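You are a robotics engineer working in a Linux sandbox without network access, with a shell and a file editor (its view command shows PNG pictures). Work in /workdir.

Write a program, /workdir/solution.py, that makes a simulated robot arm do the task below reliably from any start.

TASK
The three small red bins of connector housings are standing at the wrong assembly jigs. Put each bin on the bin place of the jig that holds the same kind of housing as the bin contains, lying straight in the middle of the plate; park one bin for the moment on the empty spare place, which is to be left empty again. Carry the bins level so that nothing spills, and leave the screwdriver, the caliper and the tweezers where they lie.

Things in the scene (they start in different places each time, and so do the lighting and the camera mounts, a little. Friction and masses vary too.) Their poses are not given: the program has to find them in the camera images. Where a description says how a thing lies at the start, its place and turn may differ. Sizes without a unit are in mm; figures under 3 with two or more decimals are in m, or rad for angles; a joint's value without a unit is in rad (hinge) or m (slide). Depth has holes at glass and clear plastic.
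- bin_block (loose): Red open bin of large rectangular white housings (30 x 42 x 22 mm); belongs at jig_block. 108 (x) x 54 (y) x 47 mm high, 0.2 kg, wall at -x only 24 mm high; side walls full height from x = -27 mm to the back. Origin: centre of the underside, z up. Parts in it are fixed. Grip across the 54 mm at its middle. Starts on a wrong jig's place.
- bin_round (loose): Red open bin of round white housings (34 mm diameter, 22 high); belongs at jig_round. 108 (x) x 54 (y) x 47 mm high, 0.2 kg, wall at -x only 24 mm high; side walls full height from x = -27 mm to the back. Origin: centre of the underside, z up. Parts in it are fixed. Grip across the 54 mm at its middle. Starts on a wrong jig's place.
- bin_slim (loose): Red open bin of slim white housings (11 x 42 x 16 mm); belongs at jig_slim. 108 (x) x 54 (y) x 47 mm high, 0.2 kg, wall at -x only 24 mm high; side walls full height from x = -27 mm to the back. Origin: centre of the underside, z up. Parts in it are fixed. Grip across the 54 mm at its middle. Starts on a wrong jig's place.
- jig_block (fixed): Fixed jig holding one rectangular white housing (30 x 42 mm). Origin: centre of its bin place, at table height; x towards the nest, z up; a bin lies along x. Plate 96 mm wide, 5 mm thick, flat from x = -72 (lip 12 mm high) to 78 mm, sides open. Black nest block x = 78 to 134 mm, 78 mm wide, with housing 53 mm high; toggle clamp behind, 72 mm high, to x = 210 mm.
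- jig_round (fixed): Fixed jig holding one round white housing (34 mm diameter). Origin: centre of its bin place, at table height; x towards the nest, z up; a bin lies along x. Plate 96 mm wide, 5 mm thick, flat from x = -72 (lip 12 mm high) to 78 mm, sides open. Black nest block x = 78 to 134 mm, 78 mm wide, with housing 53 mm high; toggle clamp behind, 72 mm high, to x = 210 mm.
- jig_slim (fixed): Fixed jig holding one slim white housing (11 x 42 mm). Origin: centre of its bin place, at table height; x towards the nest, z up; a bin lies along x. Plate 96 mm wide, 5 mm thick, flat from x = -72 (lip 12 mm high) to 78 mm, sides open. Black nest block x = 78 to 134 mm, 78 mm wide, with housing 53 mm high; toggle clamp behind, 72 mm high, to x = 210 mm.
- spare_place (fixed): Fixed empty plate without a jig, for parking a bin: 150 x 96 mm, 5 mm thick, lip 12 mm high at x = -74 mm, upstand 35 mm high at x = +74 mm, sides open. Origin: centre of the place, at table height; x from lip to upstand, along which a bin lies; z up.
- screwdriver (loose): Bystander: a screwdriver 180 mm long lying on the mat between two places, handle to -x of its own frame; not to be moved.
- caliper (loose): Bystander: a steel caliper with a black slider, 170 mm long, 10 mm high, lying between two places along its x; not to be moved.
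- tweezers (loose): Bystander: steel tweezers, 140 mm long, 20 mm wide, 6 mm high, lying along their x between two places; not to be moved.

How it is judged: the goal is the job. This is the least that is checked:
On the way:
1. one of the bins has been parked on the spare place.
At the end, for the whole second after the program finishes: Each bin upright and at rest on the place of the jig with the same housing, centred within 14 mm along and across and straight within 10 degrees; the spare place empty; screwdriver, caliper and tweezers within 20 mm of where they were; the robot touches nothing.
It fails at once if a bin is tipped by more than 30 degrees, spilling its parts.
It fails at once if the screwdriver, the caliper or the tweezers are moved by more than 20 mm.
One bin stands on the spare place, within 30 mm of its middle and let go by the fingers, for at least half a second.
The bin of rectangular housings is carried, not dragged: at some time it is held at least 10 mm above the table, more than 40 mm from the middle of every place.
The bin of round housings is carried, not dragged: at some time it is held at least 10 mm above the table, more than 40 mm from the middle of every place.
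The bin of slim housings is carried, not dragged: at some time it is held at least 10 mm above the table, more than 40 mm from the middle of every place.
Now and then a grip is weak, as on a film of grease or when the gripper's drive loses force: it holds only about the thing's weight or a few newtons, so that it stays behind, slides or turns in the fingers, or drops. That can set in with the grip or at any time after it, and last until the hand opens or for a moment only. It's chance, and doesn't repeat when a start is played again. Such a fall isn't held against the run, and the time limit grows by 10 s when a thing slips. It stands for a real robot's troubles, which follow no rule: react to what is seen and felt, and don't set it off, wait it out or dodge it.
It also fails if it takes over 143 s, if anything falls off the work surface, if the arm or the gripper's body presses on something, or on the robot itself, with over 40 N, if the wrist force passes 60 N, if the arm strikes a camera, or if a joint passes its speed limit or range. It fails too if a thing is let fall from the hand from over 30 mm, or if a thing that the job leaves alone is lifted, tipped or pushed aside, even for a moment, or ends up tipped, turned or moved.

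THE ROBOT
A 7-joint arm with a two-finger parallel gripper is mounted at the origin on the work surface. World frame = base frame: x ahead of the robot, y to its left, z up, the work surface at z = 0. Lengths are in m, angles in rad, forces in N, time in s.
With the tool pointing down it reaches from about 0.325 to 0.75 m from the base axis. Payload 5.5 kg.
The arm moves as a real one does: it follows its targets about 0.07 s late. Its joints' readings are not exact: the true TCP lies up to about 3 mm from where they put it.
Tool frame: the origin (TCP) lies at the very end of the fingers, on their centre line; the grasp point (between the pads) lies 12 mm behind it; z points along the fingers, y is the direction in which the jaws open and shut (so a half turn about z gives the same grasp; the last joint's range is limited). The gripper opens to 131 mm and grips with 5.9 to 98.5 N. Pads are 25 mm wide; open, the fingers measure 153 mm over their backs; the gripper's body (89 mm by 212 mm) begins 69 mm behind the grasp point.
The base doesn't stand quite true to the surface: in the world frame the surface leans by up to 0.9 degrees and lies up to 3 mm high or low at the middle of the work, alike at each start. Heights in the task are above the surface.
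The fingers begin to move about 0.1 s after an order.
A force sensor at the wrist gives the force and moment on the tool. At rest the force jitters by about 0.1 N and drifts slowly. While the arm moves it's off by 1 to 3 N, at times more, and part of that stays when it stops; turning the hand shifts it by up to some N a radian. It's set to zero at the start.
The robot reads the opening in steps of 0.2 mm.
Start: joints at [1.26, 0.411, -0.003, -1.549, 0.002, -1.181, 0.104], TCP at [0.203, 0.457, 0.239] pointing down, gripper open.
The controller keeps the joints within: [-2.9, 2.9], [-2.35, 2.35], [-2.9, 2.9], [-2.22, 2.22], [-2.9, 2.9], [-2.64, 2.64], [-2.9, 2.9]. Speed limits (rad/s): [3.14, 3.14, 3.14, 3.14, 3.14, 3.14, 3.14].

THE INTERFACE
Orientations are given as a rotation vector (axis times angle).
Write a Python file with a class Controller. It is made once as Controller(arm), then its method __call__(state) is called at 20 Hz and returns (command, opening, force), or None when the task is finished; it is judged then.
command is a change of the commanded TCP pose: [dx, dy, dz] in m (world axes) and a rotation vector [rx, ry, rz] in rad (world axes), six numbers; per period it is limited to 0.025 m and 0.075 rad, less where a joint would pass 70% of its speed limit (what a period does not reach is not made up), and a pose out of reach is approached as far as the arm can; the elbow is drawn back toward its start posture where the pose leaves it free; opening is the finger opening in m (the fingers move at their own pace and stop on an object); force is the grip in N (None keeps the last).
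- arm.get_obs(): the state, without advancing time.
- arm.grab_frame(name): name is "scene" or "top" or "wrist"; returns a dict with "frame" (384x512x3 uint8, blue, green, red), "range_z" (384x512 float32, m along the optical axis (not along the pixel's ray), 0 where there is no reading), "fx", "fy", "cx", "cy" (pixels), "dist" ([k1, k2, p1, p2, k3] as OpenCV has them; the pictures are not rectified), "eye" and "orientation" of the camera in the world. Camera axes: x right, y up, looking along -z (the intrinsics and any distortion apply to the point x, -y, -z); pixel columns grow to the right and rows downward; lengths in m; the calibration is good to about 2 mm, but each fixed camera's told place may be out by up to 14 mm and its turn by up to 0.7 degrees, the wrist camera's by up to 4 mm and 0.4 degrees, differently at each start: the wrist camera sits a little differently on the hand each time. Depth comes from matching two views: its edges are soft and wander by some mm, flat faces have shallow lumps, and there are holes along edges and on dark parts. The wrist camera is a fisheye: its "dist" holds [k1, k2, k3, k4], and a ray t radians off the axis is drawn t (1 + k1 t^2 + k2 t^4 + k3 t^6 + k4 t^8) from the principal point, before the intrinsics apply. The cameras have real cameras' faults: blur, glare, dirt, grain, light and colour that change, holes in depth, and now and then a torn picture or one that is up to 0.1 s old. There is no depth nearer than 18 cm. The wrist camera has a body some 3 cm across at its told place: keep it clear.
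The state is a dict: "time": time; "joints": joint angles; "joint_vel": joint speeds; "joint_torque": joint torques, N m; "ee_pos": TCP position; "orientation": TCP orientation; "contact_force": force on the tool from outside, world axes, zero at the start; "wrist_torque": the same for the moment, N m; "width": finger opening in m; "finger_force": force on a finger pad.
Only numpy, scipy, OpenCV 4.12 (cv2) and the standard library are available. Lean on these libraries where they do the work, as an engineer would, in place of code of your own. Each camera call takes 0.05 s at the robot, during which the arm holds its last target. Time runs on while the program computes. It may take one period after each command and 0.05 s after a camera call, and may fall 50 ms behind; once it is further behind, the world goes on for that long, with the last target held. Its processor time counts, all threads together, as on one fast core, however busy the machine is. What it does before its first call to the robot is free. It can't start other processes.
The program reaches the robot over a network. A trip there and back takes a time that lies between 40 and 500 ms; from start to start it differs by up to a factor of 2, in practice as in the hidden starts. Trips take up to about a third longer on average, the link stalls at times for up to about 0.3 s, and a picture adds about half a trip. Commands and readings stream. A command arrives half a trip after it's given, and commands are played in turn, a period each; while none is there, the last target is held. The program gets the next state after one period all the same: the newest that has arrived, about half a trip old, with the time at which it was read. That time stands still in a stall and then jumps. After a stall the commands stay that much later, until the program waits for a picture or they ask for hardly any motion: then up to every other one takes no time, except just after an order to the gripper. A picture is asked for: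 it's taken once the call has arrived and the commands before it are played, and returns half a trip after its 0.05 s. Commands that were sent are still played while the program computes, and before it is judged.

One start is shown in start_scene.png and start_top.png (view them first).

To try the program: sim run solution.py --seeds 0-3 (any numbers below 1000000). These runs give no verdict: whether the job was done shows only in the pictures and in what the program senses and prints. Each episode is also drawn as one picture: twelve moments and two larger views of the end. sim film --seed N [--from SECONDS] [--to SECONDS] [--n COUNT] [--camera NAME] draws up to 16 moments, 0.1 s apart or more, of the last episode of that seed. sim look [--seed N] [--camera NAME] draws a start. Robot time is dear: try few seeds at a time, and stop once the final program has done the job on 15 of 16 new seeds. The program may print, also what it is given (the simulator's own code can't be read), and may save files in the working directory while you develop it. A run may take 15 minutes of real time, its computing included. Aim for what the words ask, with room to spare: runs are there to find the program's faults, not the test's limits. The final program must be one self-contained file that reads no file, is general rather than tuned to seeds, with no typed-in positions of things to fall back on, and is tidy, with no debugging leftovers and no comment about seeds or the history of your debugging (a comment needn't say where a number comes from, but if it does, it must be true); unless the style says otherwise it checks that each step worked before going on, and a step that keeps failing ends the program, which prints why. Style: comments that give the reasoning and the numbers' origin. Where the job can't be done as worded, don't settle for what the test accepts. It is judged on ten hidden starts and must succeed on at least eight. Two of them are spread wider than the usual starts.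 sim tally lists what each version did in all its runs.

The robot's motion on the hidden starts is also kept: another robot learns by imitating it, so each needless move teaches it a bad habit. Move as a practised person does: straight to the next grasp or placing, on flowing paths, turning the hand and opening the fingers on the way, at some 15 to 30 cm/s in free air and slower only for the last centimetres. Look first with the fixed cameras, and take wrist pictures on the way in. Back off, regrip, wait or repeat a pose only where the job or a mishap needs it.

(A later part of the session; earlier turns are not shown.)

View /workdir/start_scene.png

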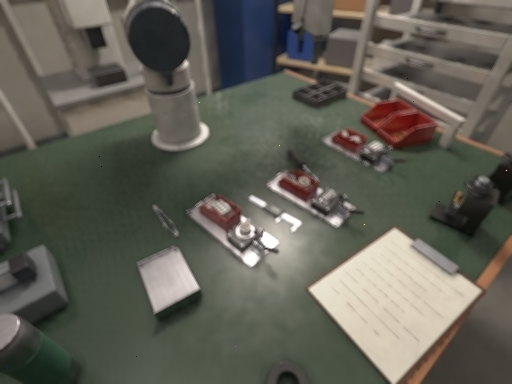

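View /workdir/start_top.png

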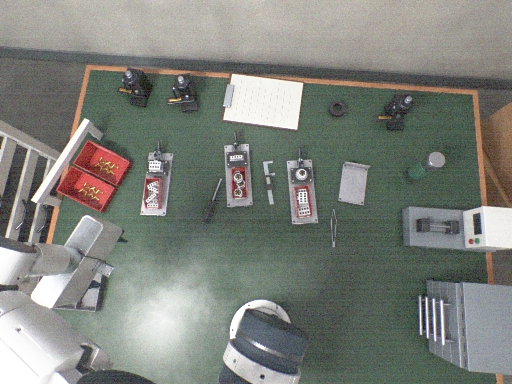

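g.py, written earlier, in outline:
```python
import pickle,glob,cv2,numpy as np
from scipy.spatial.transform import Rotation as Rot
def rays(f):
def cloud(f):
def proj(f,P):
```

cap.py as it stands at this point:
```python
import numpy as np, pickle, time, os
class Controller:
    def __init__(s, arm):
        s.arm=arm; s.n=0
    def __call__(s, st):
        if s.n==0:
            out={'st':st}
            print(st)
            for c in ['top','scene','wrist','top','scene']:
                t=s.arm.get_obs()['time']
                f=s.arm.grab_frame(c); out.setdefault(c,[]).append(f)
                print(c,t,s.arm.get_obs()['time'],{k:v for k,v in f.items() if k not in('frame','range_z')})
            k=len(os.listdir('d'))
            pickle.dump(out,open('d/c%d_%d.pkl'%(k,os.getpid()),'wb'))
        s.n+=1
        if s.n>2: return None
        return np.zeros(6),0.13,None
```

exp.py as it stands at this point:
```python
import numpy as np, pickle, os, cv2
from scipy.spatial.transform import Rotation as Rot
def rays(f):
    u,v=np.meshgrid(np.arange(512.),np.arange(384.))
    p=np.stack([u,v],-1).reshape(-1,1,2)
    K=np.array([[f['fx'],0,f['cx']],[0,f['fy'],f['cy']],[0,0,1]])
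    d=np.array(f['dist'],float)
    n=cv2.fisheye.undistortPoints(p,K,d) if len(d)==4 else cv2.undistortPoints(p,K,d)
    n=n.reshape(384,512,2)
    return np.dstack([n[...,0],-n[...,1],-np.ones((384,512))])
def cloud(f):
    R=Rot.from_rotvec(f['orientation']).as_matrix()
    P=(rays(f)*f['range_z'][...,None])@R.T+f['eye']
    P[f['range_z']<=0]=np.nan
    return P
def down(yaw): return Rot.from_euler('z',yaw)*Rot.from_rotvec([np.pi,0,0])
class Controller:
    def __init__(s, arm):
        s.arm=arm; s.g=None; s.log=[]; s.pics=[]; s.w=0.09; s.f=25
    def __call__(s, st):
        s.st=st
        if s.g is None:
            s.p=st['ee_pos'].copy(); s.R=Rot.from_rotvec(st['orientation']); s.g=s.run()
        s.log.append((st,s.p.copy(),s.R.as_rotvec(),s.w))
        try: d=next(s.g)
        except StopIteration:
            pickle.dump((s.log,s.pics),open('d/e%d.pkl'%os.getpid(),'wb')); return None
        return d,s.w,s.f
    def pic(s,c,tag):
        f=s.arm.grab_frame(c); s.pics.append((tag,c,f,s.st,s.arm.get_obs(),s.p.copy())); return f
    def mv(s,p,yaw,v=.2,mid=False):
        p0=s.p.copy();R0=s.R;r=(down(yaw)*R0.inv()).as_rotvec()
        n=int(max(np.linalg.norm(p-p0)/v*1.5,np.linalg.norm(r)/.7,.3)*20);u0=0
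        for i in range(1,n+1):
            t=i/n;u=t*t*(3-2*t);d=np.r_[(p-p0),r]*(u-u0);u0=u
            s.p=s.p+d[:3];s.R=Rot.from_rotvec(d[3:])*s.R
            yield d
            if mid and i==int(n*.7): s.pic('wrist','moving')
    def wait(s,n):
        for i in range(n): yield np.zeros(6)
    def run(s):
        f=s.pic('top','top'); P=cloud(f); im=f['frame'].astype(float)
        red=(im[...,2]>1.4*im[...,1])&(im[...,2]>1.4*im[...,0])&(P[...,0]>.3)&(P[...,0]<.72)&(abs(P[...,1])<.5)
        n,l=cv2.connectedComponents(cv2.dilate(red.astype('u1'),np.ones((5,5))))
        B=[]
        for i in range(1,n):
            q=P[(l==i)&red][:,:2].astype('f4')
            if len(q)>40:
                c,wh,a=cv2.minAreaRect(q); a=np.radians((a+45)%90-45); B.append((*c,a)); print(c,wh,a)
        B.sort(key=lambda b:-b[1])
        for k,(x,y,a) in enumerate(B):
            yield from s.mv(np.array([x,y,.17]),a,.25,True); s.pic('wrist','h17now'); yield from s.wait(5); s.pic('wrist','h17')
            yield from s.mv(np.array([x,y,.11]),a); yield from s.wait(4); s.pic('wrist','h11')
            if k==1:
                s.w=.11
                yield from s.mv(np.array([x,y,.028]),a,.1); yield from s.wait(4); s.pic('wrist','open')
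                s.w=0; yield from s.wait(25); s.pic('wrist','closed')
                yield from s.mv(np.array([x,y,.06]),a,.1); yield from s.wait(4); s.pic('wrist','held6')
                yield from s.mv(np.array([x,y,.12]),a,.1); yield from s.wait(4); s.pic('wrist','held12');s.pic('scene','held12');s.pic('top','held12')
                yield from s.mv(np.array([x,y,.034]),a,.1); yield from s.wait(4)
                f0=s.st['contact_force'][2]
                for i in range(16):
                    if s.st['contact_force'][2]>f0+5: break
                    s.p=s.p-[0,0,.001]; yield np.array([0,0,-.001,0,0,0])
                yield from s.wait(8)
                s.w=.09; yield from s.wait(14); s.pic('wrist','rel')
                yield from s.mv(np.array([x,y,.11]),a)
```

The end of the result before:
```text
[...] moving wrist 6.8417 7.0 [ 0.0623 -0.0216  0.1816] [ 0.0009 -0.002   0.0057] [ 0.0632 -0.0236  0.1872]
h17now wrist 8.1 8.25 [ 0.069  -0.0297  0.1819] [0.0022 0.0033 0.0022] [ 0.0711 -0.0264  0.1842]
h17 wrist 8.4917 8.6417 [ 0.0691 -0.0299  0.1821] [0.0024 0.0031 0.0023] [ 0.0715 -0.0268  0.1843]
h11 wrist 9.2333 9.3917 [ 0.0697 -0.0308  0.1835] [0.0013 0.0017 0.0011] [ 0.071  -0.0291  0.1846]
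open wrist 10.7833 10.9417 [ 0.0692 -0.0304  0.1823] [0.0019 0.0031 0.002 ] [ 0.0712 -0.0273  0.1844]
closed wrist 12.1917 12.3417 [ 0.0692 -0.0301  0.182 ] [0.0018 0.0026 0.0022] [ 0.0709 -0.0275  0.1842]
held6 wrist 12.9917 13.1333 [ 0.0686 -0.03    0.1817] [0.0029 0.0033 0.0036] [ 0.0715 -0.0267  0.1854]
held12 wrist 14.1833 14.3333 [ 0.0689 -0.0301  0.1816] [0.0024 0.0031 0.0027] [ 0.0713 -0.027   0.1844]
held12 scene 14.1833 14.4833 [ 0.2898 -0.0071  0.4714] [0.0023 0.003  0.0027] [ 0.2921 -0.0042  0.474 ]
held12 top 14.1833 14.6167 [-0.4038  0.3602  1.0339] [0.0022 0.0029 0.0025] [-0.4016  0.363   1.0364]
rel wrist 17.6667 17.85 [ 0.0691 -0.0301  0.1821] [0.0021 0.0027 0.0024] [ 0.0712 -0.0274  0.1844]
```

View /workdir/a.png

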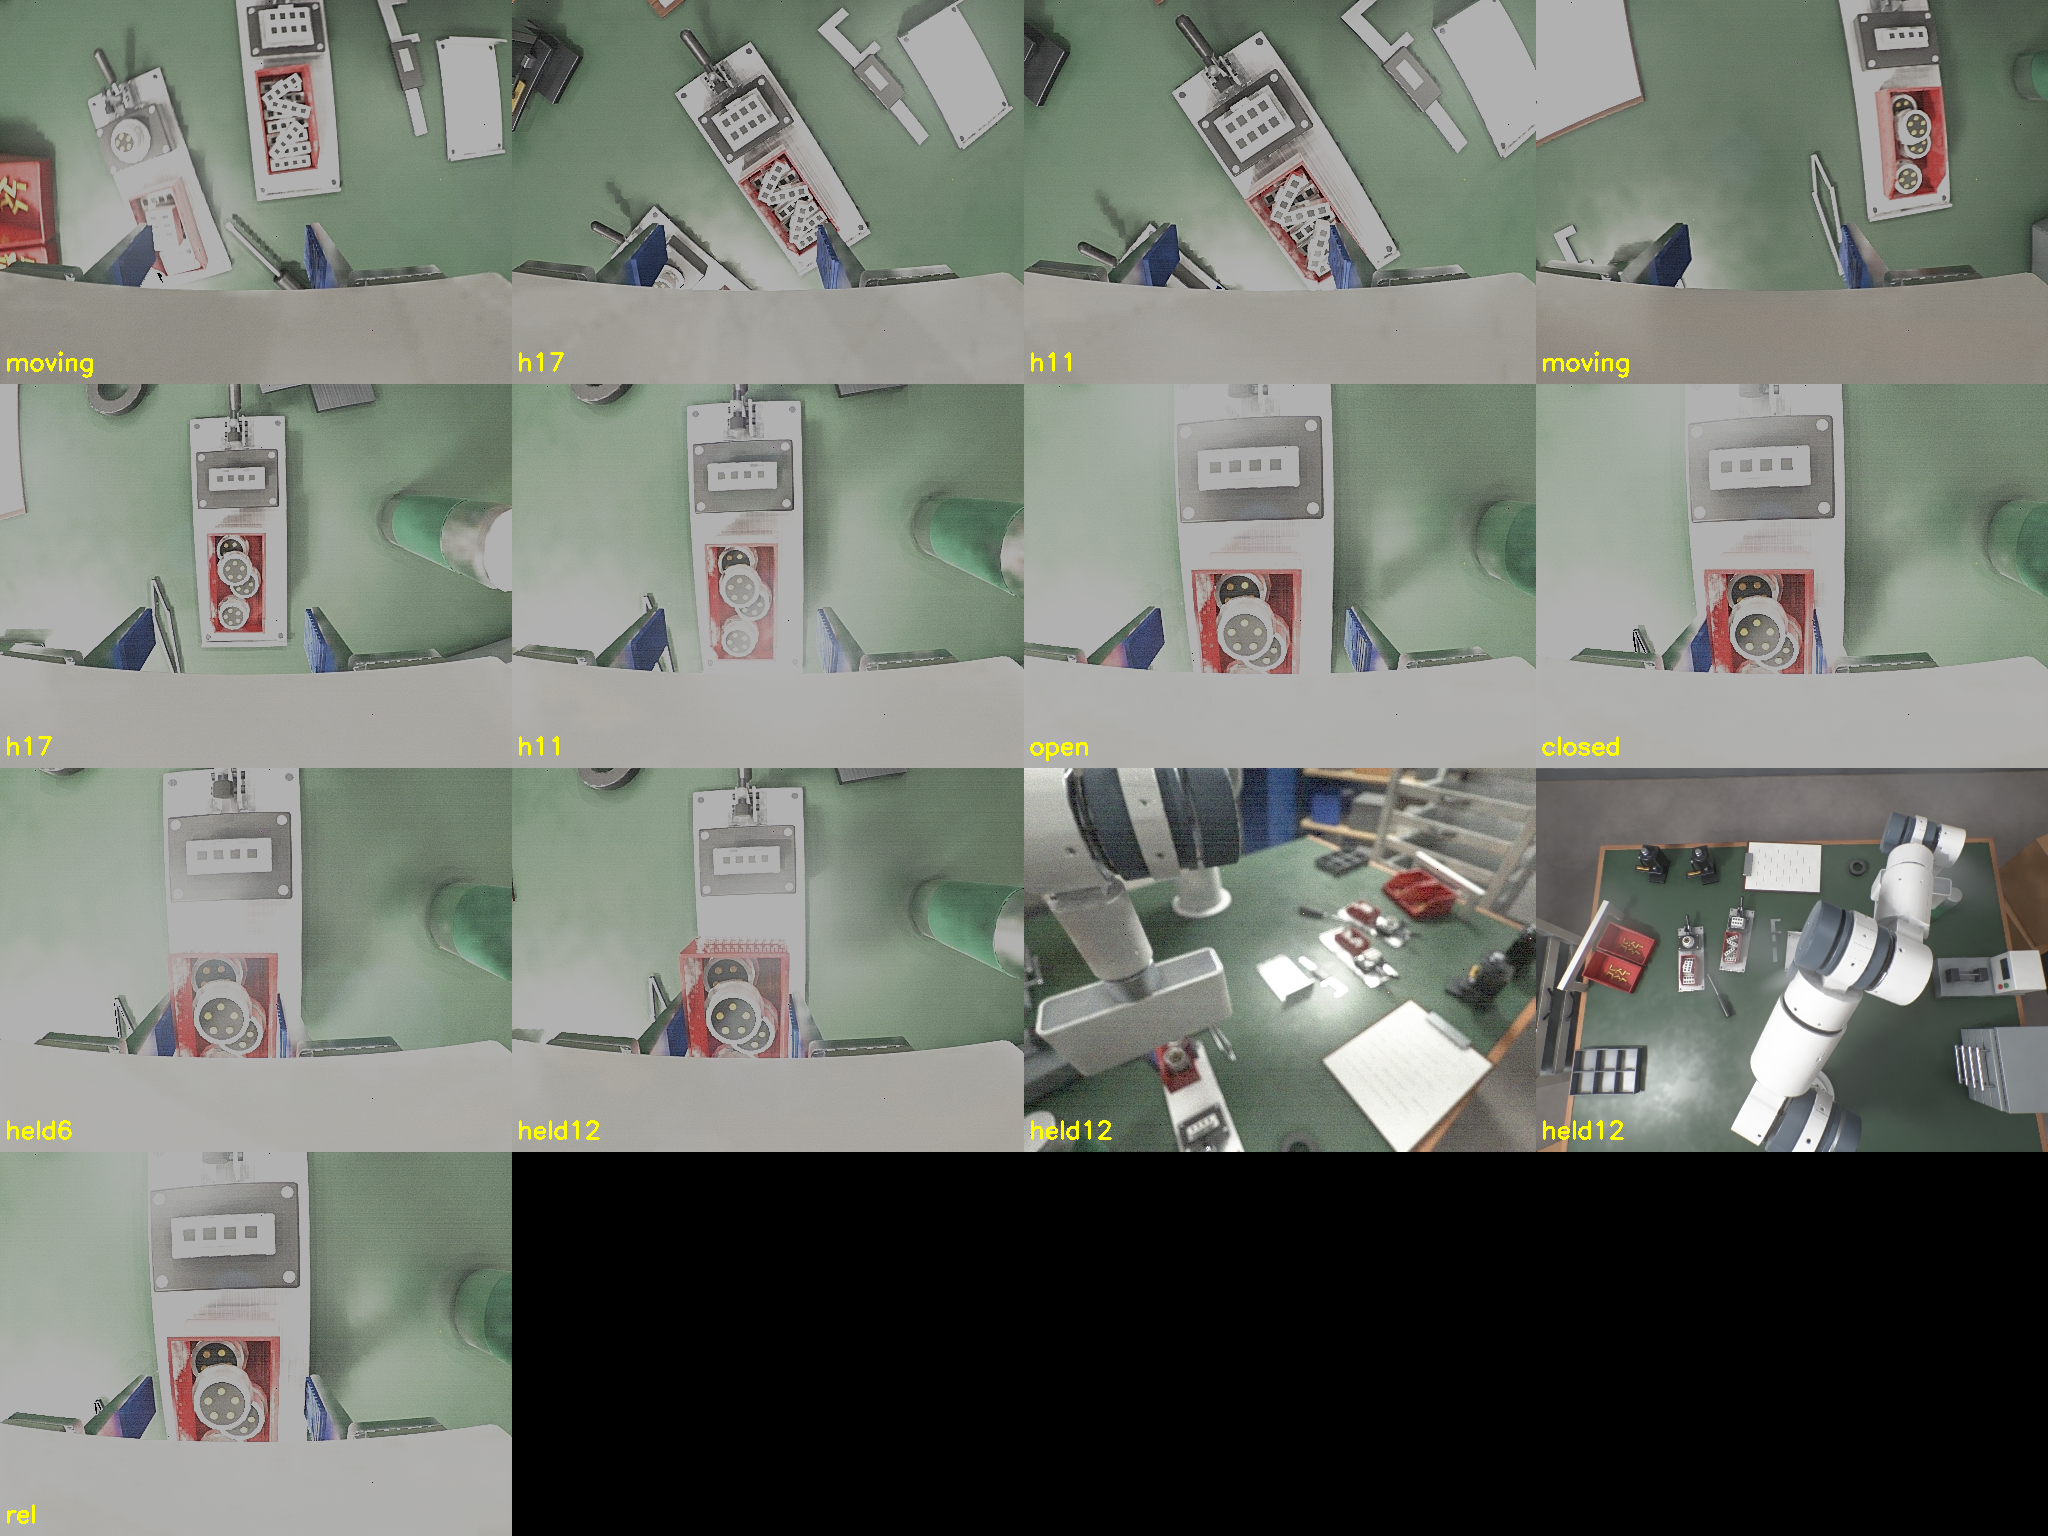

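```bash
cd /workdir; cat > v3.py <<'E'
from g import *
np.set_printoptions(suppress=True,linewidth=200,precision=4)
log,pics=pickle.load(open(sorted(glob.glob('d/e*.pkl'))[-1],'rb'))
ims=[]
for tag,c,f,st,st2,p in pics:
    if c=='wrist':
        P=cloud(f);H=P[...,2]
        ok=np.isfinite(H)&(abs(H)<.012);A=np.c_[P[ok][:,:2]-[.5,0],np.ones(ok.sum())];z=H[ok]
        for i in range(4):
            k=np.linalg.lstsq(A,z,rcond=None)[0];m=abs(A@k-z)<.002;A,z=A[m],z[m]
        R=Rot.from_rotvec(st2['orientation'])
        print(tag,k,'z under tcp',k@[p[0]-.5,p[1],1],np.std(A@k-z), R.inv().apply(f['eye']-st2['ee_pos']),(R.inv()*Rot.from_rotvec(f['orientation'])).as_rotvec())
        if tag=='h17now':continue
        hc=cv2.applyColorMap(np.clip((np.nan_to_num(H)+.01)/.08*255,0,255).astype('u1'),cv2.COLORMAP_JET);hc[np.isnan(H)]=0
        cv2.putText(hc,tag,(5,370),0,.8,(0,255,255),2);ims.append(hc)
while len(ims)%4: ims.append(ims[0]*0)
cv2.imwrite('a.png',np.vstack([np.hstack(ims[i:i+4]) for i in range(0,len(ims),4)]))
for st,p,r,w in log:
    if 10.5<st['time']<19: print('%.2f'%st['time'],p[2].round(4),st['ee_pos']-p,st['contact_force'].round(1),st['wrist_torque'].round(3),w,round(st['width'],4),round(st['finger_force'],1))
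E
python3 v3.py
```

View /workdir/a.png

```text
moving [ 0.0022  0.0006 -0.0011] z under tcp -0.0009529451650815606 0.0006578392912182309 [ 0.06    0.01   -0.1845] [2.1416 2.0224 0.2607]
h17now [ 0.006  -0.0013 -0.0006] z under tcp -0.0005513818788337729 0.0006872715550386752 [ 0.074   0.0185 -0.1822] [2.0875 2.0855 0.265 ]
h17 [ 0.006  -0.0014 -0.0006] z under tcp -0.0005729745816716062 0.0006828217272742278 [ 0.0742  0.0173 -0.1806] [2.085  2.0871 0.2649]
h11 [ 0.0063 -0.0025 -0.0005] z under tcp -0.0007210989281048448 0.0006488767589586454 [ 0.0749  0.0175 -0.1836] [2.0877 2.0898 0.2667]
moving [ 0.0085 -0.0031  0.0033] z under tcp 0.004977134492153492 0.0007046702644169906 [ 0.0685  0.0026 -0.1806] [2.0806 2.0919 0.2681]
h17now [ 0.0073 -0.004   0.0044] z under tcp 0.006757619442501587 0.0007584870302571721 [ 0.0743  0.0176 -0.1814] [2.0838 2.0883 0.265 ]
h17 [ 0.0074 -0.004   0.0044] z under tcp 0.006761500768043681 0.0007637069583191755 [ 0.0745  0.0178 -0.1815] [2.0847 2.0873 0.265 ]
h11 [ 0.0073 -0.0043  0.0041] z under tcp 0.006577333776585195 0.0007210488532251307 [ 0.075   0.0183 -0.1831] [2.0856 2.0876 0.261 ]
open [ 0.0068 -0.0044  0.0039] z under tcp 0.006299215543776074 0.0006629817507889777 [ 0.0746  0.0181 -0.1818] [2.0848 2.0879 0.2644]
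closed [ 0.0071 -0.0044  0.0038] z under tcp 0.006268233422892203 0.0006634322413339532 [ 0.0745  0.018  -0.1815] [2.0846 2.0875 0.265 ]
held6 [ 0.0073 -0.0043  0.0039] z under tcp 0.006376004744041434 0.000690497727743236 [ 0.0742  0.0184 -0.1811] [2.0836 2.0876 0.266 ]
held12 [ 0.0077 -0.0042  0.0041] z under tcp 0.00654712581581742 0.0007327274020009793 [ 0.0744  0.0177 -0.1811] [2.0849 2.0877 0.2668]
rel [ 0.0067 -0.0042  0.0039] z under tcp 0.006293562512100064 0.0006583690879512552 [ 0.0745  0.018  -0.1815] [2.0846 2.0875 0.265 ]
10.53 0.0284 [0.0021 0.0042 0.0097] [ 0.8 -0.8 -0.1] [-0.041 -0.029 -0.011] 0.11 0.1101 0.0
10.59 0.028 [0.002  0.0039 0.0068] [ 0.9 -0.7 -0.1] [-0.054 -0.032 -0.014] 0.11 0.1101 0.0
10.64 0.028 [0.0019 0.0036 0.0045] [ 0.9 -1.4 -0.3] [-0.061 -0.039 -0.012] 0.11 0.1101 0.0
10.68 0.028 [0.0019 0.0035 0.0031] [ 1.  -0.9 -0. ] [-0.062 -0.036 -0.005] 0.11 0.1101 0.0
10.74 0.028 [0.0019 0.0034 0.002 ] [ 0.8 -0.9 -0.2] [-0.057 -0.03  -0.011] 0.11 0.1101 0.0
10.78 0.028 [0.0019 0.0033 0.0019] [ 0.5 -0.9 -0.2] [-0.046 -0.04  -0.015] 0.11 0.1101 0.0
10.99 0.028 [0.002  0.0031 0.0021] [ 0.6 -0.6 -0.2] [-0.048 -0.036 -0.007] 0 0.1101 0.0
11.04 0.028 [0.0021 0.003  0.0023] [ 0.8 -0.8  0.2] [-0.064 -0.04  -0.011] 0 0.1101 0.0
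11.09 0.028 [0.002  0.003  0.0022] [ 0.7 -0.8 -0. ] [-0.056 -0.03  -0.012] 0 0.1101 0.0
11.14 0.028 [0.002  0.0031 0.0021] [ 0.4 -0.8 -0.2] [-0.05  -0.031 -0.005] 0 0.1063 0.0
11.19 0.028 [0.002  0.003  0.0022] [ 0.5 -0.7 -0.1] [-0.052 -0.038  0.001] 0 0.0972 0.0
11.23 0.028 [0.0021 0.003  0.0022] [ 0.7 -0.7 -0.1] [-0.067 -0.033 -0.003] 0 0.0883 0.0
11.28 0.028 [0.002  0.003  0.0021] [ 0.5 -0.9 -0.3] [-0.056 -0.029 -0.011] 0 0.077 0.0
11.33 0.028 [0.002  0.003  0.0021] [ 0.4 -0.8 -0.3] [-0.061 -0.026 -0.014] 0 0.0652 0.0
11.39 0.028 [0.0021 0.003  0.0022] [ 0.3 -1.  -1.5] [-0.093  0.005 -0.003] 0 0.0539 25.0
11.44 0.028 [0.0021 0.003  0.0022] [ 0.7 -0.6  0.7] [-0.094 -0.048 -0.012] 0 0.0539 25.0
11.49 0.028 [0.0021 0.003  0.0022] [ 0.7 -0.1  0.3] [ 0.035 -0.068 -0.027] 0 0.0539 25.0
11.54 0.028 [0.0021 0.003  0.0022] [ 0.7 -0.4 -0.1] [-0.032 -0.061 -0.021] 0 0.0539 25.0
11.58 0.028 [0.0021 0.003  0.0022] [ 0.8 -0.2 -0.1] [ 0.017 -0.066 -0.012] 0 0.0539 25.0
11.63 0.028 [0.002  0.003  0.0022] [ 0.7 -0.3  0.2] [ 0.008 -0.069 -0.006] 0 0.0539 25.0
11.68 0.028 [0.002  0.003  0.0022] [ 0.8 -0.3  0. ] [-0.013 -0.064 -0.017] 0 0.0539 25.0
11.73 0.028 [0.002  0.003  0.0022] [ 0.8 -0.3 -0.1] [-0.01  -0.071 -0.014] 0 0.0539 25.0
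11.78 0.028 [0.002  0.0029 0.0022] [ 1.2 -0.4 -0.4] [-0.016 -0.12  -0.011] 0 0.0539 25.0
11.83 0.028 [0.0018 0.0027 0.0022] [ 0.8 -0.5 -0.9] [ 0.048 -0.113 -0.013] 0 0.0539 25.0
11.89 0.028 [0.0017 0.0026 0.0022] [ 1.  -0.8 -1.1] [ 0.003 -0.089 -0.02 ] 0 0.0539 25.0
11.93 0.028 [0.0018 0.0026 0.0022] [ 0.8 -1.  -1.1] [-0.098 -0.066 -0.014] 0 0.0539 25.0
11.98 0.028 [0.0018 0.0026 0.0022] [ 0.9 -0.8 -1.1] [-0.05  -0.088  0.   ] 0 0.0539 25.0
12.04 0.028 [0.0018 0.0026 0.0022] [ 0.8 -0.9 -1.1] [-0.056 -0.093 -0.004] 0 0.0539 25.0
12.08 0.028 [0.0018 0.0026 0.0022] [ 0.8 -1.  -1.1] [-0.072 -0.085 -0.005] 0 0.0539 25.0
12.14 0.028 [0.0018 0.0026 0.0022] [ 0.9 -0.8 -1.2] [-0.049 -0.098 -0.013] 0 0.0539 25.0
12.19 0.028 [0.0018 0.0026 0.0022] [ 0.9 -0.9 -1.2] [-0.067 -0.103 -0.005] 0 0.0539 25.0
12.38 0.0291 [0.0018 0.0026 0.0011] [ 0.9 -0.7 -1.2] [-0.066 -0.103 -0.008] 0 0.0539 25.0
12.44 0.032 [ 0.0018  0.0026 -0.0018] [ 0.9 -0.7 -1.2] [-0.074 -0.099 -0.012] 0 0.0539 25.0
12.49 0.0363 [ 0.0018  0.0026 -0.0061] [ 0.9 -0.8 -1.1] [-0.063 -0.106 -0.012] 0 0.0539 25.0
12.54 0.0413 [ 0.0014  0.0028 -0.0111] [ 2.1 -1.  -2. ] [-0.135 -0.304 -0.013] 0 0.0539 25.0
12.58 0.0467 [-0.0006  0.0035 -0.0161] [ 1.3 -0.5 -4.1] [-0.054 -0.143 -0.005] 0 0.0539 25.0
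12.63 0.0517 [-0.0031  0.0041 -0.0184] [-1.   0.3 -4.7] [ 0.048  0.105 -0.012] 0 0.0539 25.0
12.68 0.056 [-0.0029  0.003  -0.0163] [-0.2 -0.7 -4. ] [ 0.002  0.009 -0.01 ] 0 0.0539 25.0
12.73 0.0589 [-0.0014  0.001  -0.0111] [ 0.7 -1.3 -1.9] [-0.098 -0.114 -0.015] 0 0.0539 25.0
12.79 0.06 [ 0.0002 -0.0005 -0.0037] [ 0.4 -1.5 -1.4] [-0.183 -0.072 -0.009] 0 0.0539 25.0
12.83 0.06 [ 0.0013 -0.0001  0.0006] [ 0.4 -1.5 -0.7] [-0.131 -0.074 -0.003] 0 0.0539 25.0
12.89 0.06 [0.0025 0.0015 0.0038] [ 0.9 -0.9 -1. ] [-0.043 -0.108  0.002] 0 0.0539 25.0
12.94 0.06 [0.0029 0.0026 0.004 ] [ 1.2 -0.7 -1.7] [-0.019 -0.127 -0.012] 0 0.0539 25.0
12.99 0.06 [0.0024 0.0032 0.003 ] [ 0.7 -0.9 -3.1] [-0.028 -0.064 -0.005] 0 0.0539 25.0
13.19 0.0606 [0.0026 0.0037 0.0024] [ 0.6 -0.4 -3.1] [-0.019 -0.033 -0.019] 0 0.0539 25.0
13.24 0.0623 [0.0027 0.0035 0.0009] [ 0.7 -0.7 -2.7] [-0.047 -0.065 -0.012] 0 0.0539 25.0
13.29 0.0649 [ 0.0027  0.0031 -0.0014] [ 1.2 -1.3 -2.1] [-0.109 -0.145 -0.005] 0 0.0539 25.0
13.34 0.0684 [ 0.0016  0.0032 -0.005 ] [ 0.4 -1.2 -2.6] [-0.105 -0.047 -0.005] 0 0.0539 25.0
13.39 0.0725 [ 0.0006  0.0039 -0.009 ] [ 0.6 -0.8 -3.8] [-0.048 -0.039 -0.006] 0 0.0539 25.0
13.43 0.0771 [ 0.0001  0.0042 -0.012 ] [-0.2 -0.2 -3.9] [-0.029  0.    -0.007] 0 0.0539 25.0
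13.49 0.0821 [ 0.0005  0.004  -0.0122] [ 0.  -0.5 -3.5] [-0.05  -0.04  -0.006] 0 0.0539 25.0
13.54 0.0874 [ 0.0012  0.0034 -0.0118] [ 0.8 -0.3 -3.1] [-0.072 -0.091 -0.01 ] 0 0.0539 25.0
13.58 0.0926 [ 0.0017  0.003  -0.0122] [ 1.  -1.1 -2.6] [-0.085 -0.082 -0.009] 0 0.0539 25.0
13.64 0.0979 [ 0.002   0.0028 -0.0105] [ 0.4 -1.1 -2.9] [-0.097 -0.073 -0.019] 0 0.0539 25.0
13.68 0.1029 [ 0.0021  0.0027 -0.0108] [ 1.1 -0.8 -2.4] [-0.072 -0.057 -0.001] 0 0.0539 25.0
13.73 0.1075 [ 0.0022  0.0028 -0.0099] [ 0.7 -0.7 -2.4] [-0.068 -0.071 -0.01 ] 0 0.0539 25.0
13.79 0.1116 [ 0.0023  0.0029 -0.008 ] [ 0.3 -1.3 -2. ] [-0.057 -0.063 -0.002] 0 0.0539 25.0
13.84 0.1151 [ 0.0024  0.0031 -0.0066] [ 0.3 -1.1 -2.1] [-0.067 -0.054 -0.009] 0 0.0539 25.0
13.88 0.1177 [ 0.0024  0.0032 -0.0056] [ 0.2 -0.7 -2.2] [-0.039 -0.039 -0.004] 0 0.0539 25.0
13.94 0.1194 [ 0.0027  0.0032 -0.0031] [ 0.2 -1.  -2. ] [-0.095 -0.076  0.   ] 0 0.0539 25.0
13.99 0.12 [ 0.0025  0.0035 -0.0011] [ 0.3 -0.6 -1.7] [-0.048 -0.04  -0.004] 0 0.0539 25.0
14.04 0.12 [0.0025 0.0036 0.001 ] [ 0.5 -0.4 -2.2] [-0.057 -0.043 -0.009] 0 0.0539 25.0
14.09 0.12 [0.0026 0.0037 0.0024] [ 0.5 -0.7 -1.8] [-0.075 -0.065 -0.012] 0 0.0539 25.0
14.14 0.12 [0.0027 0.0038 0.0027] [ 0.8 -0.7 -2.2] [-0.069 -0.078  0.004] 0 0.0539 25.0
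14.18 0.12 [0.0025 0.0039 0.0024] [ 0.6 -0.7 -2.4] [-0.066 -0.052 -0.007] 0 0.0539 25.0
14.67 0.1196 [0.0022 0.0028 0.0031] [ 0.7 -0.9 -2.3] [-0.062 -0.084 -0.008] 0 0.0539 25.0
14.72 0.1184 [0.0022 0.0028 0.0042] [ 0.7 -1.  -2.5] [-0.066 -0.068 -0.004] 0 0.0539 25.0
14.76 0.1166 [0.0022 0.0028 0.006 ] [ 0.7 -0.9 -2.7] [-0.063 -0.065 -0.015] 0 0.0539 25.0
14.81 0.1141 [0.0021 0.0028 0.0085] [ 0.8 -0.8 -2.7] [-0.076 -0.062 -0.004] 0 0.0539 25.0
14.87 0.1111 [0.0025 0.0026 0.0116] [-0.3 -0.7 -2.6] [-0.029  0.059 -0.004] 0 0.0539 25.0
14.92 0.1075 [0.004  0.0022 0.0148] [ 1.1 -1.5 -2.2] [-0.11  -0.105 -0.011] 0 0.0539 25.0
14.97 0.1035 [0.0049 0.0023 0.0173] [ 0.6 -1.  -1.2] [-0.092 -0.055 -0.016] 0 0.0539 25.0
15.01 0.0992 [0.0054 0.0028 0.0192] [ 0.6 -1.2 -1.3] [-0.083 -0.093 -0.017] 0 0.0539 25.0
15.07 0.0946 [0.0054 0.0039 0.0182] [ 0.8 -0.4 -1.6] [-0.028 -0.093 -0.002] 0 0.0539 25.0
15.12 0.0897 [0.0047 0.0044 0.0174] [ 0.8 -0.2 -2.4] [-0.008 -0.061 -0.007] 0 0.0539 25.0
15.17 0.0847 [0.0038 0.004  0.0167] [ 0.3 -0.1 -2.5] [-0.023 -0.062 -0.002] 0 0.0539 25.0
15.22 0.0796 [0.0028 0.0029 0.0165] [ 0.7 -0.9 -2.7] [-0.079 -0.047 -0.016] 0 0.0539 25.0
15.27 0.0744 [0.0022 0.0021 0.0163] [ 0.5 -1.1 -2.6] [-0.112 -0.031 -0.007] 0 0.0539 25.0
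15.32 0.0693 [0.0019 0.0018 0.0162] [ 0.4 -1.  -2.6] [-0.069 -0.054 -0.014] 0 0.0539 25.0
15.37 0.0643 [0.0018 0.0017 0.0158] [ 0.9 -1.  -2.7] [-0.054 -0.072 -0.012] 0 0.0539 25.0
15.42 0.0594 [0.0015 0.0014 0.0154] [ 0.5 -1.  -2. ] [-0.058 -0.067 -0.015] 0 0.0539 25.0
15.47 0.0548 [0.0012 0.0012 0.0148] [ 0.4 -1.1 -2.7] [-0.111 -0.035 -0.009] 0 0.0539 25.0
15.52 0.0505 [0.0012 0.0014 0.0141] [ 0.1 -1.3 -2.5] [-0.091 -0.038 -0.006] 0 0.0539 25.0
15.57 0.0465 [0.0015 0.0019 0.0132] [ 1.1 -1.2 -2.6] [-0.072 -0.073 -0.012] 0 0.0539 25.0
15.62 0.0429 [0.0017 0.0025 0.0121] [ 1.7 -0.8 -2.3] [-0.061 -0.091 -0.012] 0 0.0539 25.0
15.67 0.0399 [0.0018 0.003  0.0109] [ 1.4 -0.7 -3.1] [-0.054 -0.069 -0.012] 0 0.0539 25.0
15.71 0.0374 [0.0019 0.0032 0.0101] [ 1.3 -0.6 -2.2] [-0.054 -0.075 -0.013] 0 0.0539 25.0
15.77 0.0356 [0.0019 0.0034 0.008 ] [ 0.9 -0.6 -2.9] [-0.023 -0.069 -0.012] 0 0.0539 25.0
15.82 0.0344 [0.0019 0.0033 0.0063] [ 0.7 -0.8 -2.9] [-0.066 -0.064 -0.002] 0 0.0539 25.0
15.87 0.034 [0.0019 0.0031 0.0045] [ 0.7 -0.6 -3. ] [-0.076 -0.06   0.   ] 0 0.0539 25.0
15.92 0.034 [0.0018 0.0031 0.003 ] [ 0.8 -0.6 -3.1] [-0.059 -0.058  0.005] 0 0.0539 25.0
15.97 0.034 [0.0018 0.0031 0.0021] [ 0.7 -0.4 -3.1] [-0.052 -0.058 -0.014] 0 0.0539 25.0
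16.02 0.034 [0.0019 0.0031 0.002 ] [ 0.5 -0.5 -2.8] [-0.053 -0.051 -0.005] 0 0.0539 25.0
16.06 0.034 [0.0021 0.0029 0.0023] [ 0.9 -0.7 -2.4] [-0.056 -0.07  -0.007] 0 0.0539 25.0
16.11 0.033 [0.0021 0.0028 0.0034] [ 0.8 -0.7 -2.2] [-0.067 -0.084 -0.009] 0 0.0539 25.0
16.17 0.032 [0.0019 0.0029 0.0041] [ 0.6 -0.6 -2.7] [-0.048 -0.05  -0.014] 0 0.0539 25.0
16.22 0.031 [0.0021 0.0028 0.0051] [ 0.3 -0.5 -2.6] [-0.015 -0.002 -0.006] 0 0.0539 25.0
16.27 0.03 [0.0028 0.0024 0.0061] [ 1.1 -1.1 -1.7] [-0.093 -0.109 -0.006] 0 0.0539 25.0
16.32 0.029 [0.003  0.0024 0.0063] [ 0.9 -0.9 -1.9] [-0.093 -0.111 -0.008] 0 0.0539 25.0
16.37 0.028 [0.0024 0.0027 0.0057] [ 0.4 -1.2 -2.5] [-0.063 -0.04  -0.001] 0 0.0539 25.0
16.40 0.027 [0.0021 0.0029 0.0056] [ 0.1 -1.  -2.6] [-0.054 -0.038 -0.003] 0 0.0539 25.0
16.40 0.026 [0.0021 0.0029 0.0066] [ 0.1 -1.  -2.6] [-0.054 -0.038 -0.003] 0 0.0539 25.0
16.52 0.025 [0.0021 0.0029 0.0052] [-2.2  1.2 -0.4] [ 0.224  0.403 -0.033] 0 0.0539 25.0
16.57 0.024 [0.0024 0.0026 0.0062] [-0.4  1.3  7. ] [ 0.528  0.298 -0.014] 0 0.0539 24.9
16.62 0.024 [0.0025 0.0025 0.0062] [-1.2  1.5 11.5] [ 0.756  0.452 -0.013] 0 0.0539 24.9
16.66 0.024 [0.0028 0.0022 0.0061] [-2.   2.3 16. ] [1.048 0.621 0.003] 0 0.0539 24.9
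16.71 0.024 [0.0031 0.0019 0.0061] [-2.6  3.1 22.3] [1.383 0.818 0.004] 0 0.0539 24.9
16.76 0.024 [0.0032 0.0018 0.0061] [-3.   3.5 23.3] [1.432 0.873 0.019] 0 0.0539 24.9
16.82 0.024 [0.0032 0.0018 0.0061] [-2.9  3.2 23.6] [1.411 0.873 0.014] 0 0.0539 24.9
16.86 0.024 [0.0032 0.0018 0.0061] [-2.8  3.2 23.3] [1.417 0.843 0.017] 0 0.0539 24.9
16.91 0.024 [0.0032 0.0018 0.0061] [-2.7  3.2 23.3] [1.413 0.836 0.007] 0 0.0539 24.9
16.97 0.024 [0.0032 0.0018 0.0061] [-2.8  3.2 23.2] [1.432 0.841 0.012] 0 0.0539 24.9
17.01 0.024 [0.0032 0.0018 0.0061] [-2.7  3.2 23.2] [1.44  0.823 0.01 ] 0.09 0.0539 24.9
17.07 0.024 [0.0032 0.0018 0.0061] [-2.7  3.2 23.1] [1.429 0.806 0.003] 0.09 0.0539 24.9
17.12 0.024 [0.0032 0.0018 0.0061] [-2.6  3.2 23.1] [1.449 0.79  0.014] 0.09 0.0539 24.9
17.17 0.024 [0.0032 0.0018 0.0061] [-2.6  3.2 23.1] [1.446 0.784 0.014] 0.09 0.0539 24.9
17.22 0.024 [0.0033 0.002  0.0043] [ 1.7 -1.  -0.4] [-0.067 -0.142 -0.002] 0.09 0.059 0.0
17.27 0.024 [0.002  0.0026 0.0025] [-0.1 -0.9 -1.3] [-0.043  0.048 -0.007] 0.09 0.0685 0.0
17.32 0.024 [0.0021 0.0026 0.0024] [ 0.8 -1.  -0.1] [-0.064 -0.038 -0.002] 0.09 0.0794 0.0
17.37 0.024 [0.0023 0.0027 0.0025] [ 0.9 -0.9 -0. ] [-0.045 -0.054 -0.02 ] 0.09 0.0863 0.0
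17.42 0.024 [0.0021 0.0027 0.0023] [ 0.7 -1.  -0.5] [-0.064 -0.043 -0.014] 0.09 0.0887 0.0
17.46 0.024 [0.002  0.0026 0.0023] [ 0.5 -1.1 -0.4] [-0.072 -0.024 -0.009] 0.09 0.0895 0.0
17.51 0.024 [0.0021 0.0026 0.0025] [ 0.8 -1.4 -0.2] [-0.09  -0.046 -0.008] 0.09 0.0899 0.0
17.57 0.024 [0.0022 0.0027 0.0024] [ 0.7 -0.9 -0.6] [-0.074 -0.045 -0.007] 0.09 0.0899 0.0
17.61 0.024 [0.0021 0.0027 0.0023] [ 0.5 -0.8 -0.5] [-0.054 -0.03  -0.019] 0.09 0.0899 0.0
17.67 0.024 [0.0021 0.0026 0.0024] [ 0.4 -1.2 -0.3] [-0.069 -0.025 -0.01 ] 0.09 0.0901 0.0
17.90 0.0257 [0.0021 0.0026 0.0007] [ 0.5 -0.9 -0.2] [-0.066 -0.036 -0.006] 0.09 0.0901 0.0
17.94 0.0304 [ 0.0021  0.0026 -0.004 ] [ 0.5 -0.9 -0.3] [-0.071 -0.03  -0.017] 0.09 0.0901 0.0
18.00 0.0374 [ 0.0021  0.0027 -0.0111] [ 1.1 -0.9 -0.4] [-0.076 -0.094 -0.001] 0.09 0.0901 0.0
18.04 0.0463 [ 0.0009  0.0031 -0.0199] [ 2.  -1.3 -0.2] [-0.11  -0.174 -0.012] 0.09 0.0901 0.0
18.09 0.0563 [-0.0029  0.0043 -0.0288] [-0.4 -0.4 -2.6] [-0.002  0.027 -0.011] 0.09 0.0901 0.0
18.15 0.067 [-0.005   0.0043 -0.032 ] [-0.8 -0.1 -3.6] [ 0.034  0.046 -0.014] 0.09 0.0901 0.0
18.19 0.0777 [-0.0041  0.0028 -0.0327] [-0.3 -1.8 -1.5] [-0.041 -0.033 -0.007] 0.09 0.0901 0.0
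18.24 0.0877 [-0.0025  0.0008 -0.0295] [ 0.1 -2.1  0. ] [-0.125 -0.076 -0.013] 0.09 0.0901 0.0
18.29 0.0966 [-0.0017  0.0003 -0.0262] [ 1.3 -1.6  0.7] [-0.106 -0.057 -0.014] 0.09 0.0901 0.0
18.35 0.1036 [-0.0009  0.0012 -0.0205] [ 0.9 -0.7  0.8] [-0.043 -0.036 -0.011] 0.09 0.0901 0.0
18.40 0.1083 [-0.0001  0.002  -0.0153] [ 1.  -0.2  0.8] [-0.019 -0.061 -0.017] 0.09 0.0901 0.0
18.45 0.11 [ 0.0004  0.0023 -0.0086] [ 0.4 -0.6  1. ] [-0.027 -0.052 -0.011] 0.09 0.0901 0.0
```

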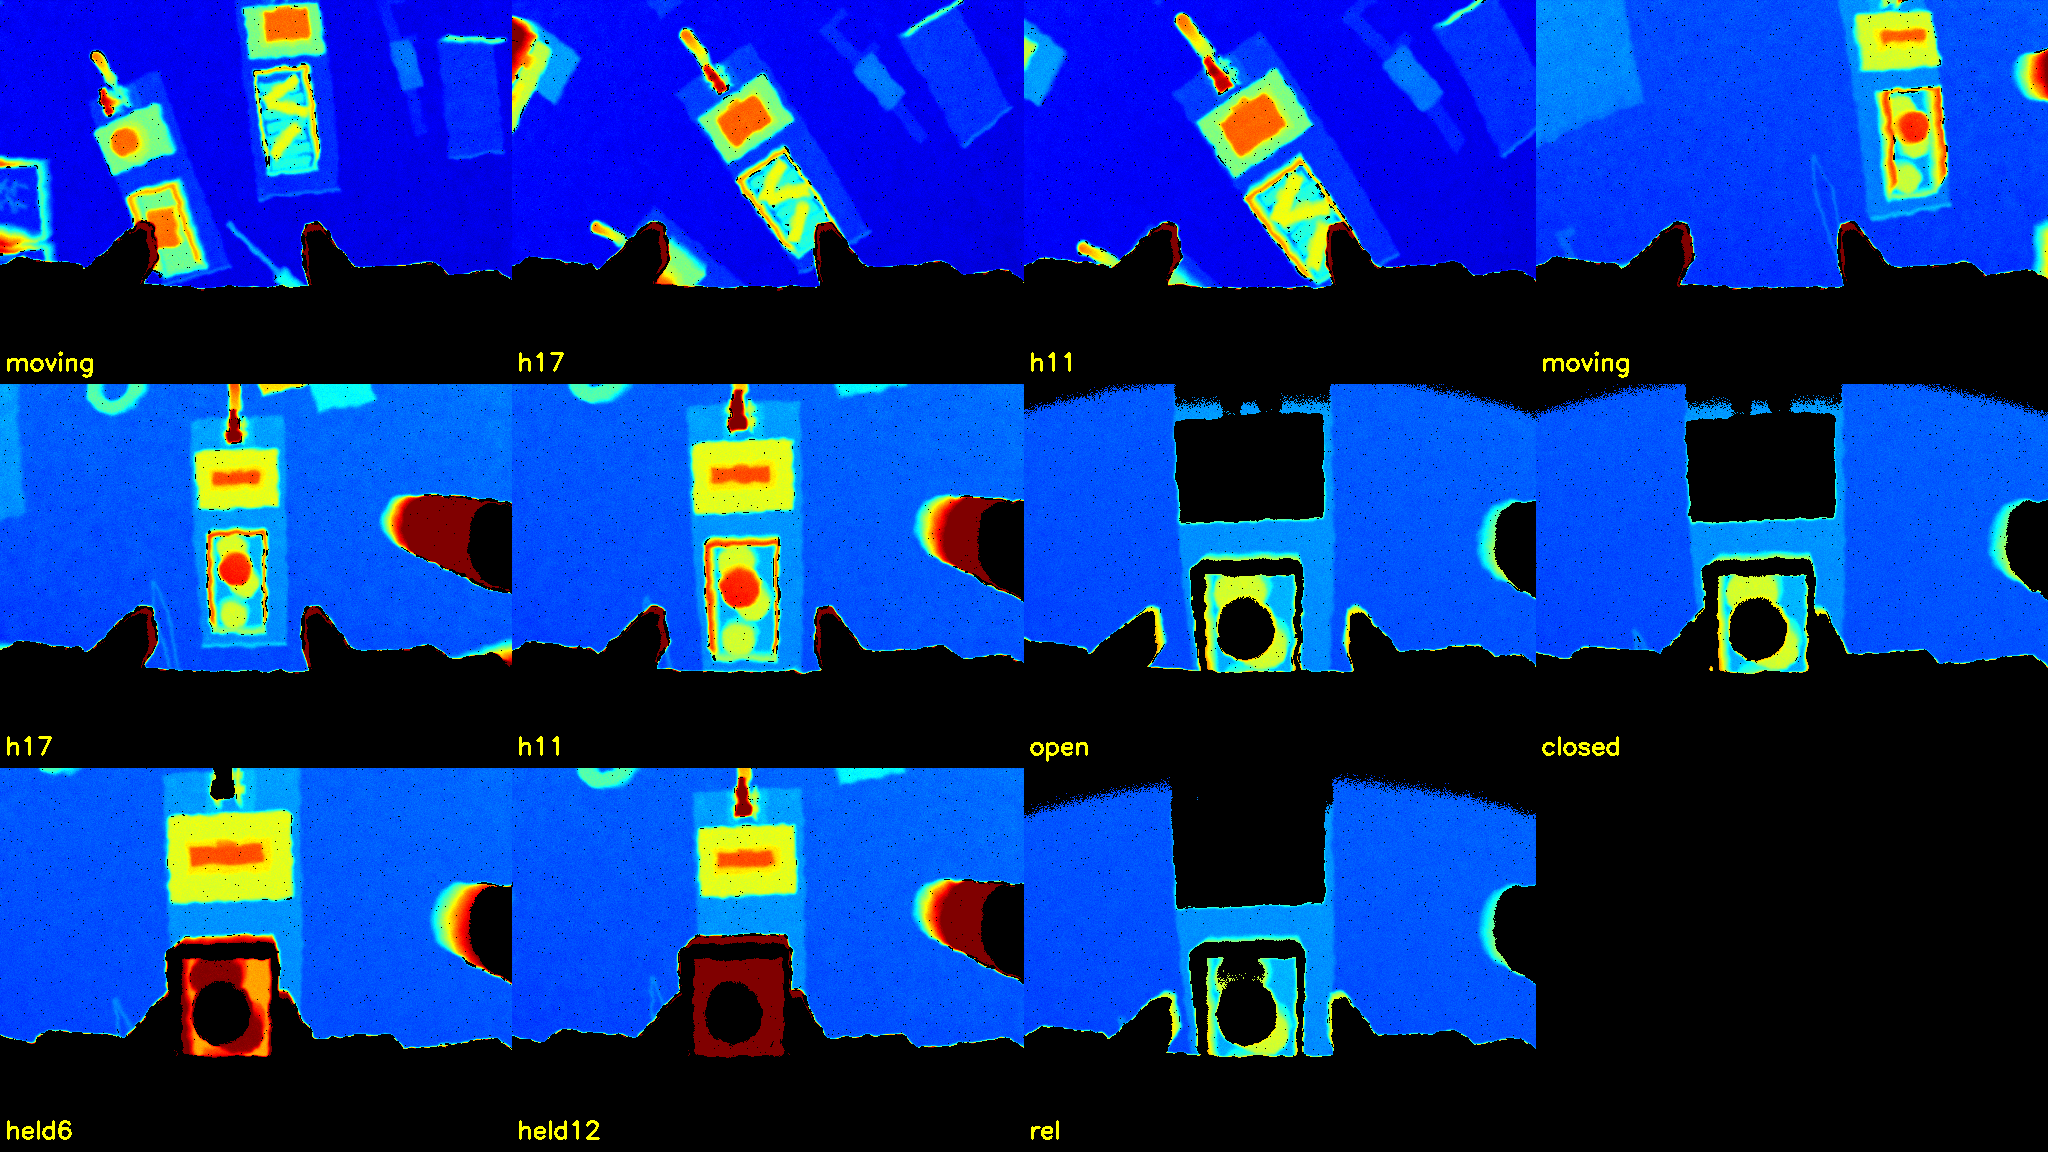

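```bash
cd /workdir; cat > cap.py <<'E'
import numpy as np, pickle, os
class Controller:
    def __init__(s, arm): s.arm=arm
    def __call__(s, st):
        out={'top':[s.arm.grab_frame('top') for i in range(2)],'scene':[s.arm.grab_frame('scene')]}
        print(os.getpid(), s.arm.get_obs()['time'])
        pickle.dump(out,open('d/cc%d.pkl'%os.getpid(),'wb'))
E
sim run cap.py --seeds 4-15 | grep -A1 printed | grep -v -e printed -e '--'
python3 - <<'E'
s=open('exp.py').read()
i=s.index("        for k,(x,y,a) in enumerate(B):")
s=s[:i]+'''        x,y,a=B[len(B)//2]
        yield from s.mv(np.array([x,y-.04,.14]),0,.25); yield from s.wait(6); s.pic('wrist','still')
        for k in range(8):
            for j in range(4):
                for i in range(3):
                    d=np.array([0,.007*(-1)**k,0,0,0,0]); s.p=s.p+d[:3]; yield d
                s.pic('wrist','moving')
'''
open('exp2.py','w').write(s.replace("d/e%d","d/s%d"))
E
sim run exp2.py --seeds 2
```

```text
    6195 0.3333
    6197 0.6083
    6193 0.375
    6194 0.3333
    6821 0.4083
    6824 0.325
    6827 0.325
    6830 0.4
    7449 0.3333
    7452 0.3333
    7455 0.4167
    7458 0.3583
seed 2: ran (15.58 s)
  peaks (forces smoothed over 0.04 s; joint_speed as a share of its limit): {'wrist_N': 3.59, 'joint_speed': 0.23}
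  printed:
    (0.5139495134353638, -0.3749799430370331) (0.0714147537946701, 0.10923559963703156) -0.06465968705436084
    (0.48847779631614685, 0.0837462842464447) (0.05378129333257675, 0.10749083757400513) -0.19417134139378628
    (0.41335514187812805, -0.16842828691005707) (0.05720342695713043, 0.11128506064414978) -0.13312037077453728
seed 2 drawn, picture: /workdir/pics/film_19_2.png
1 run
```

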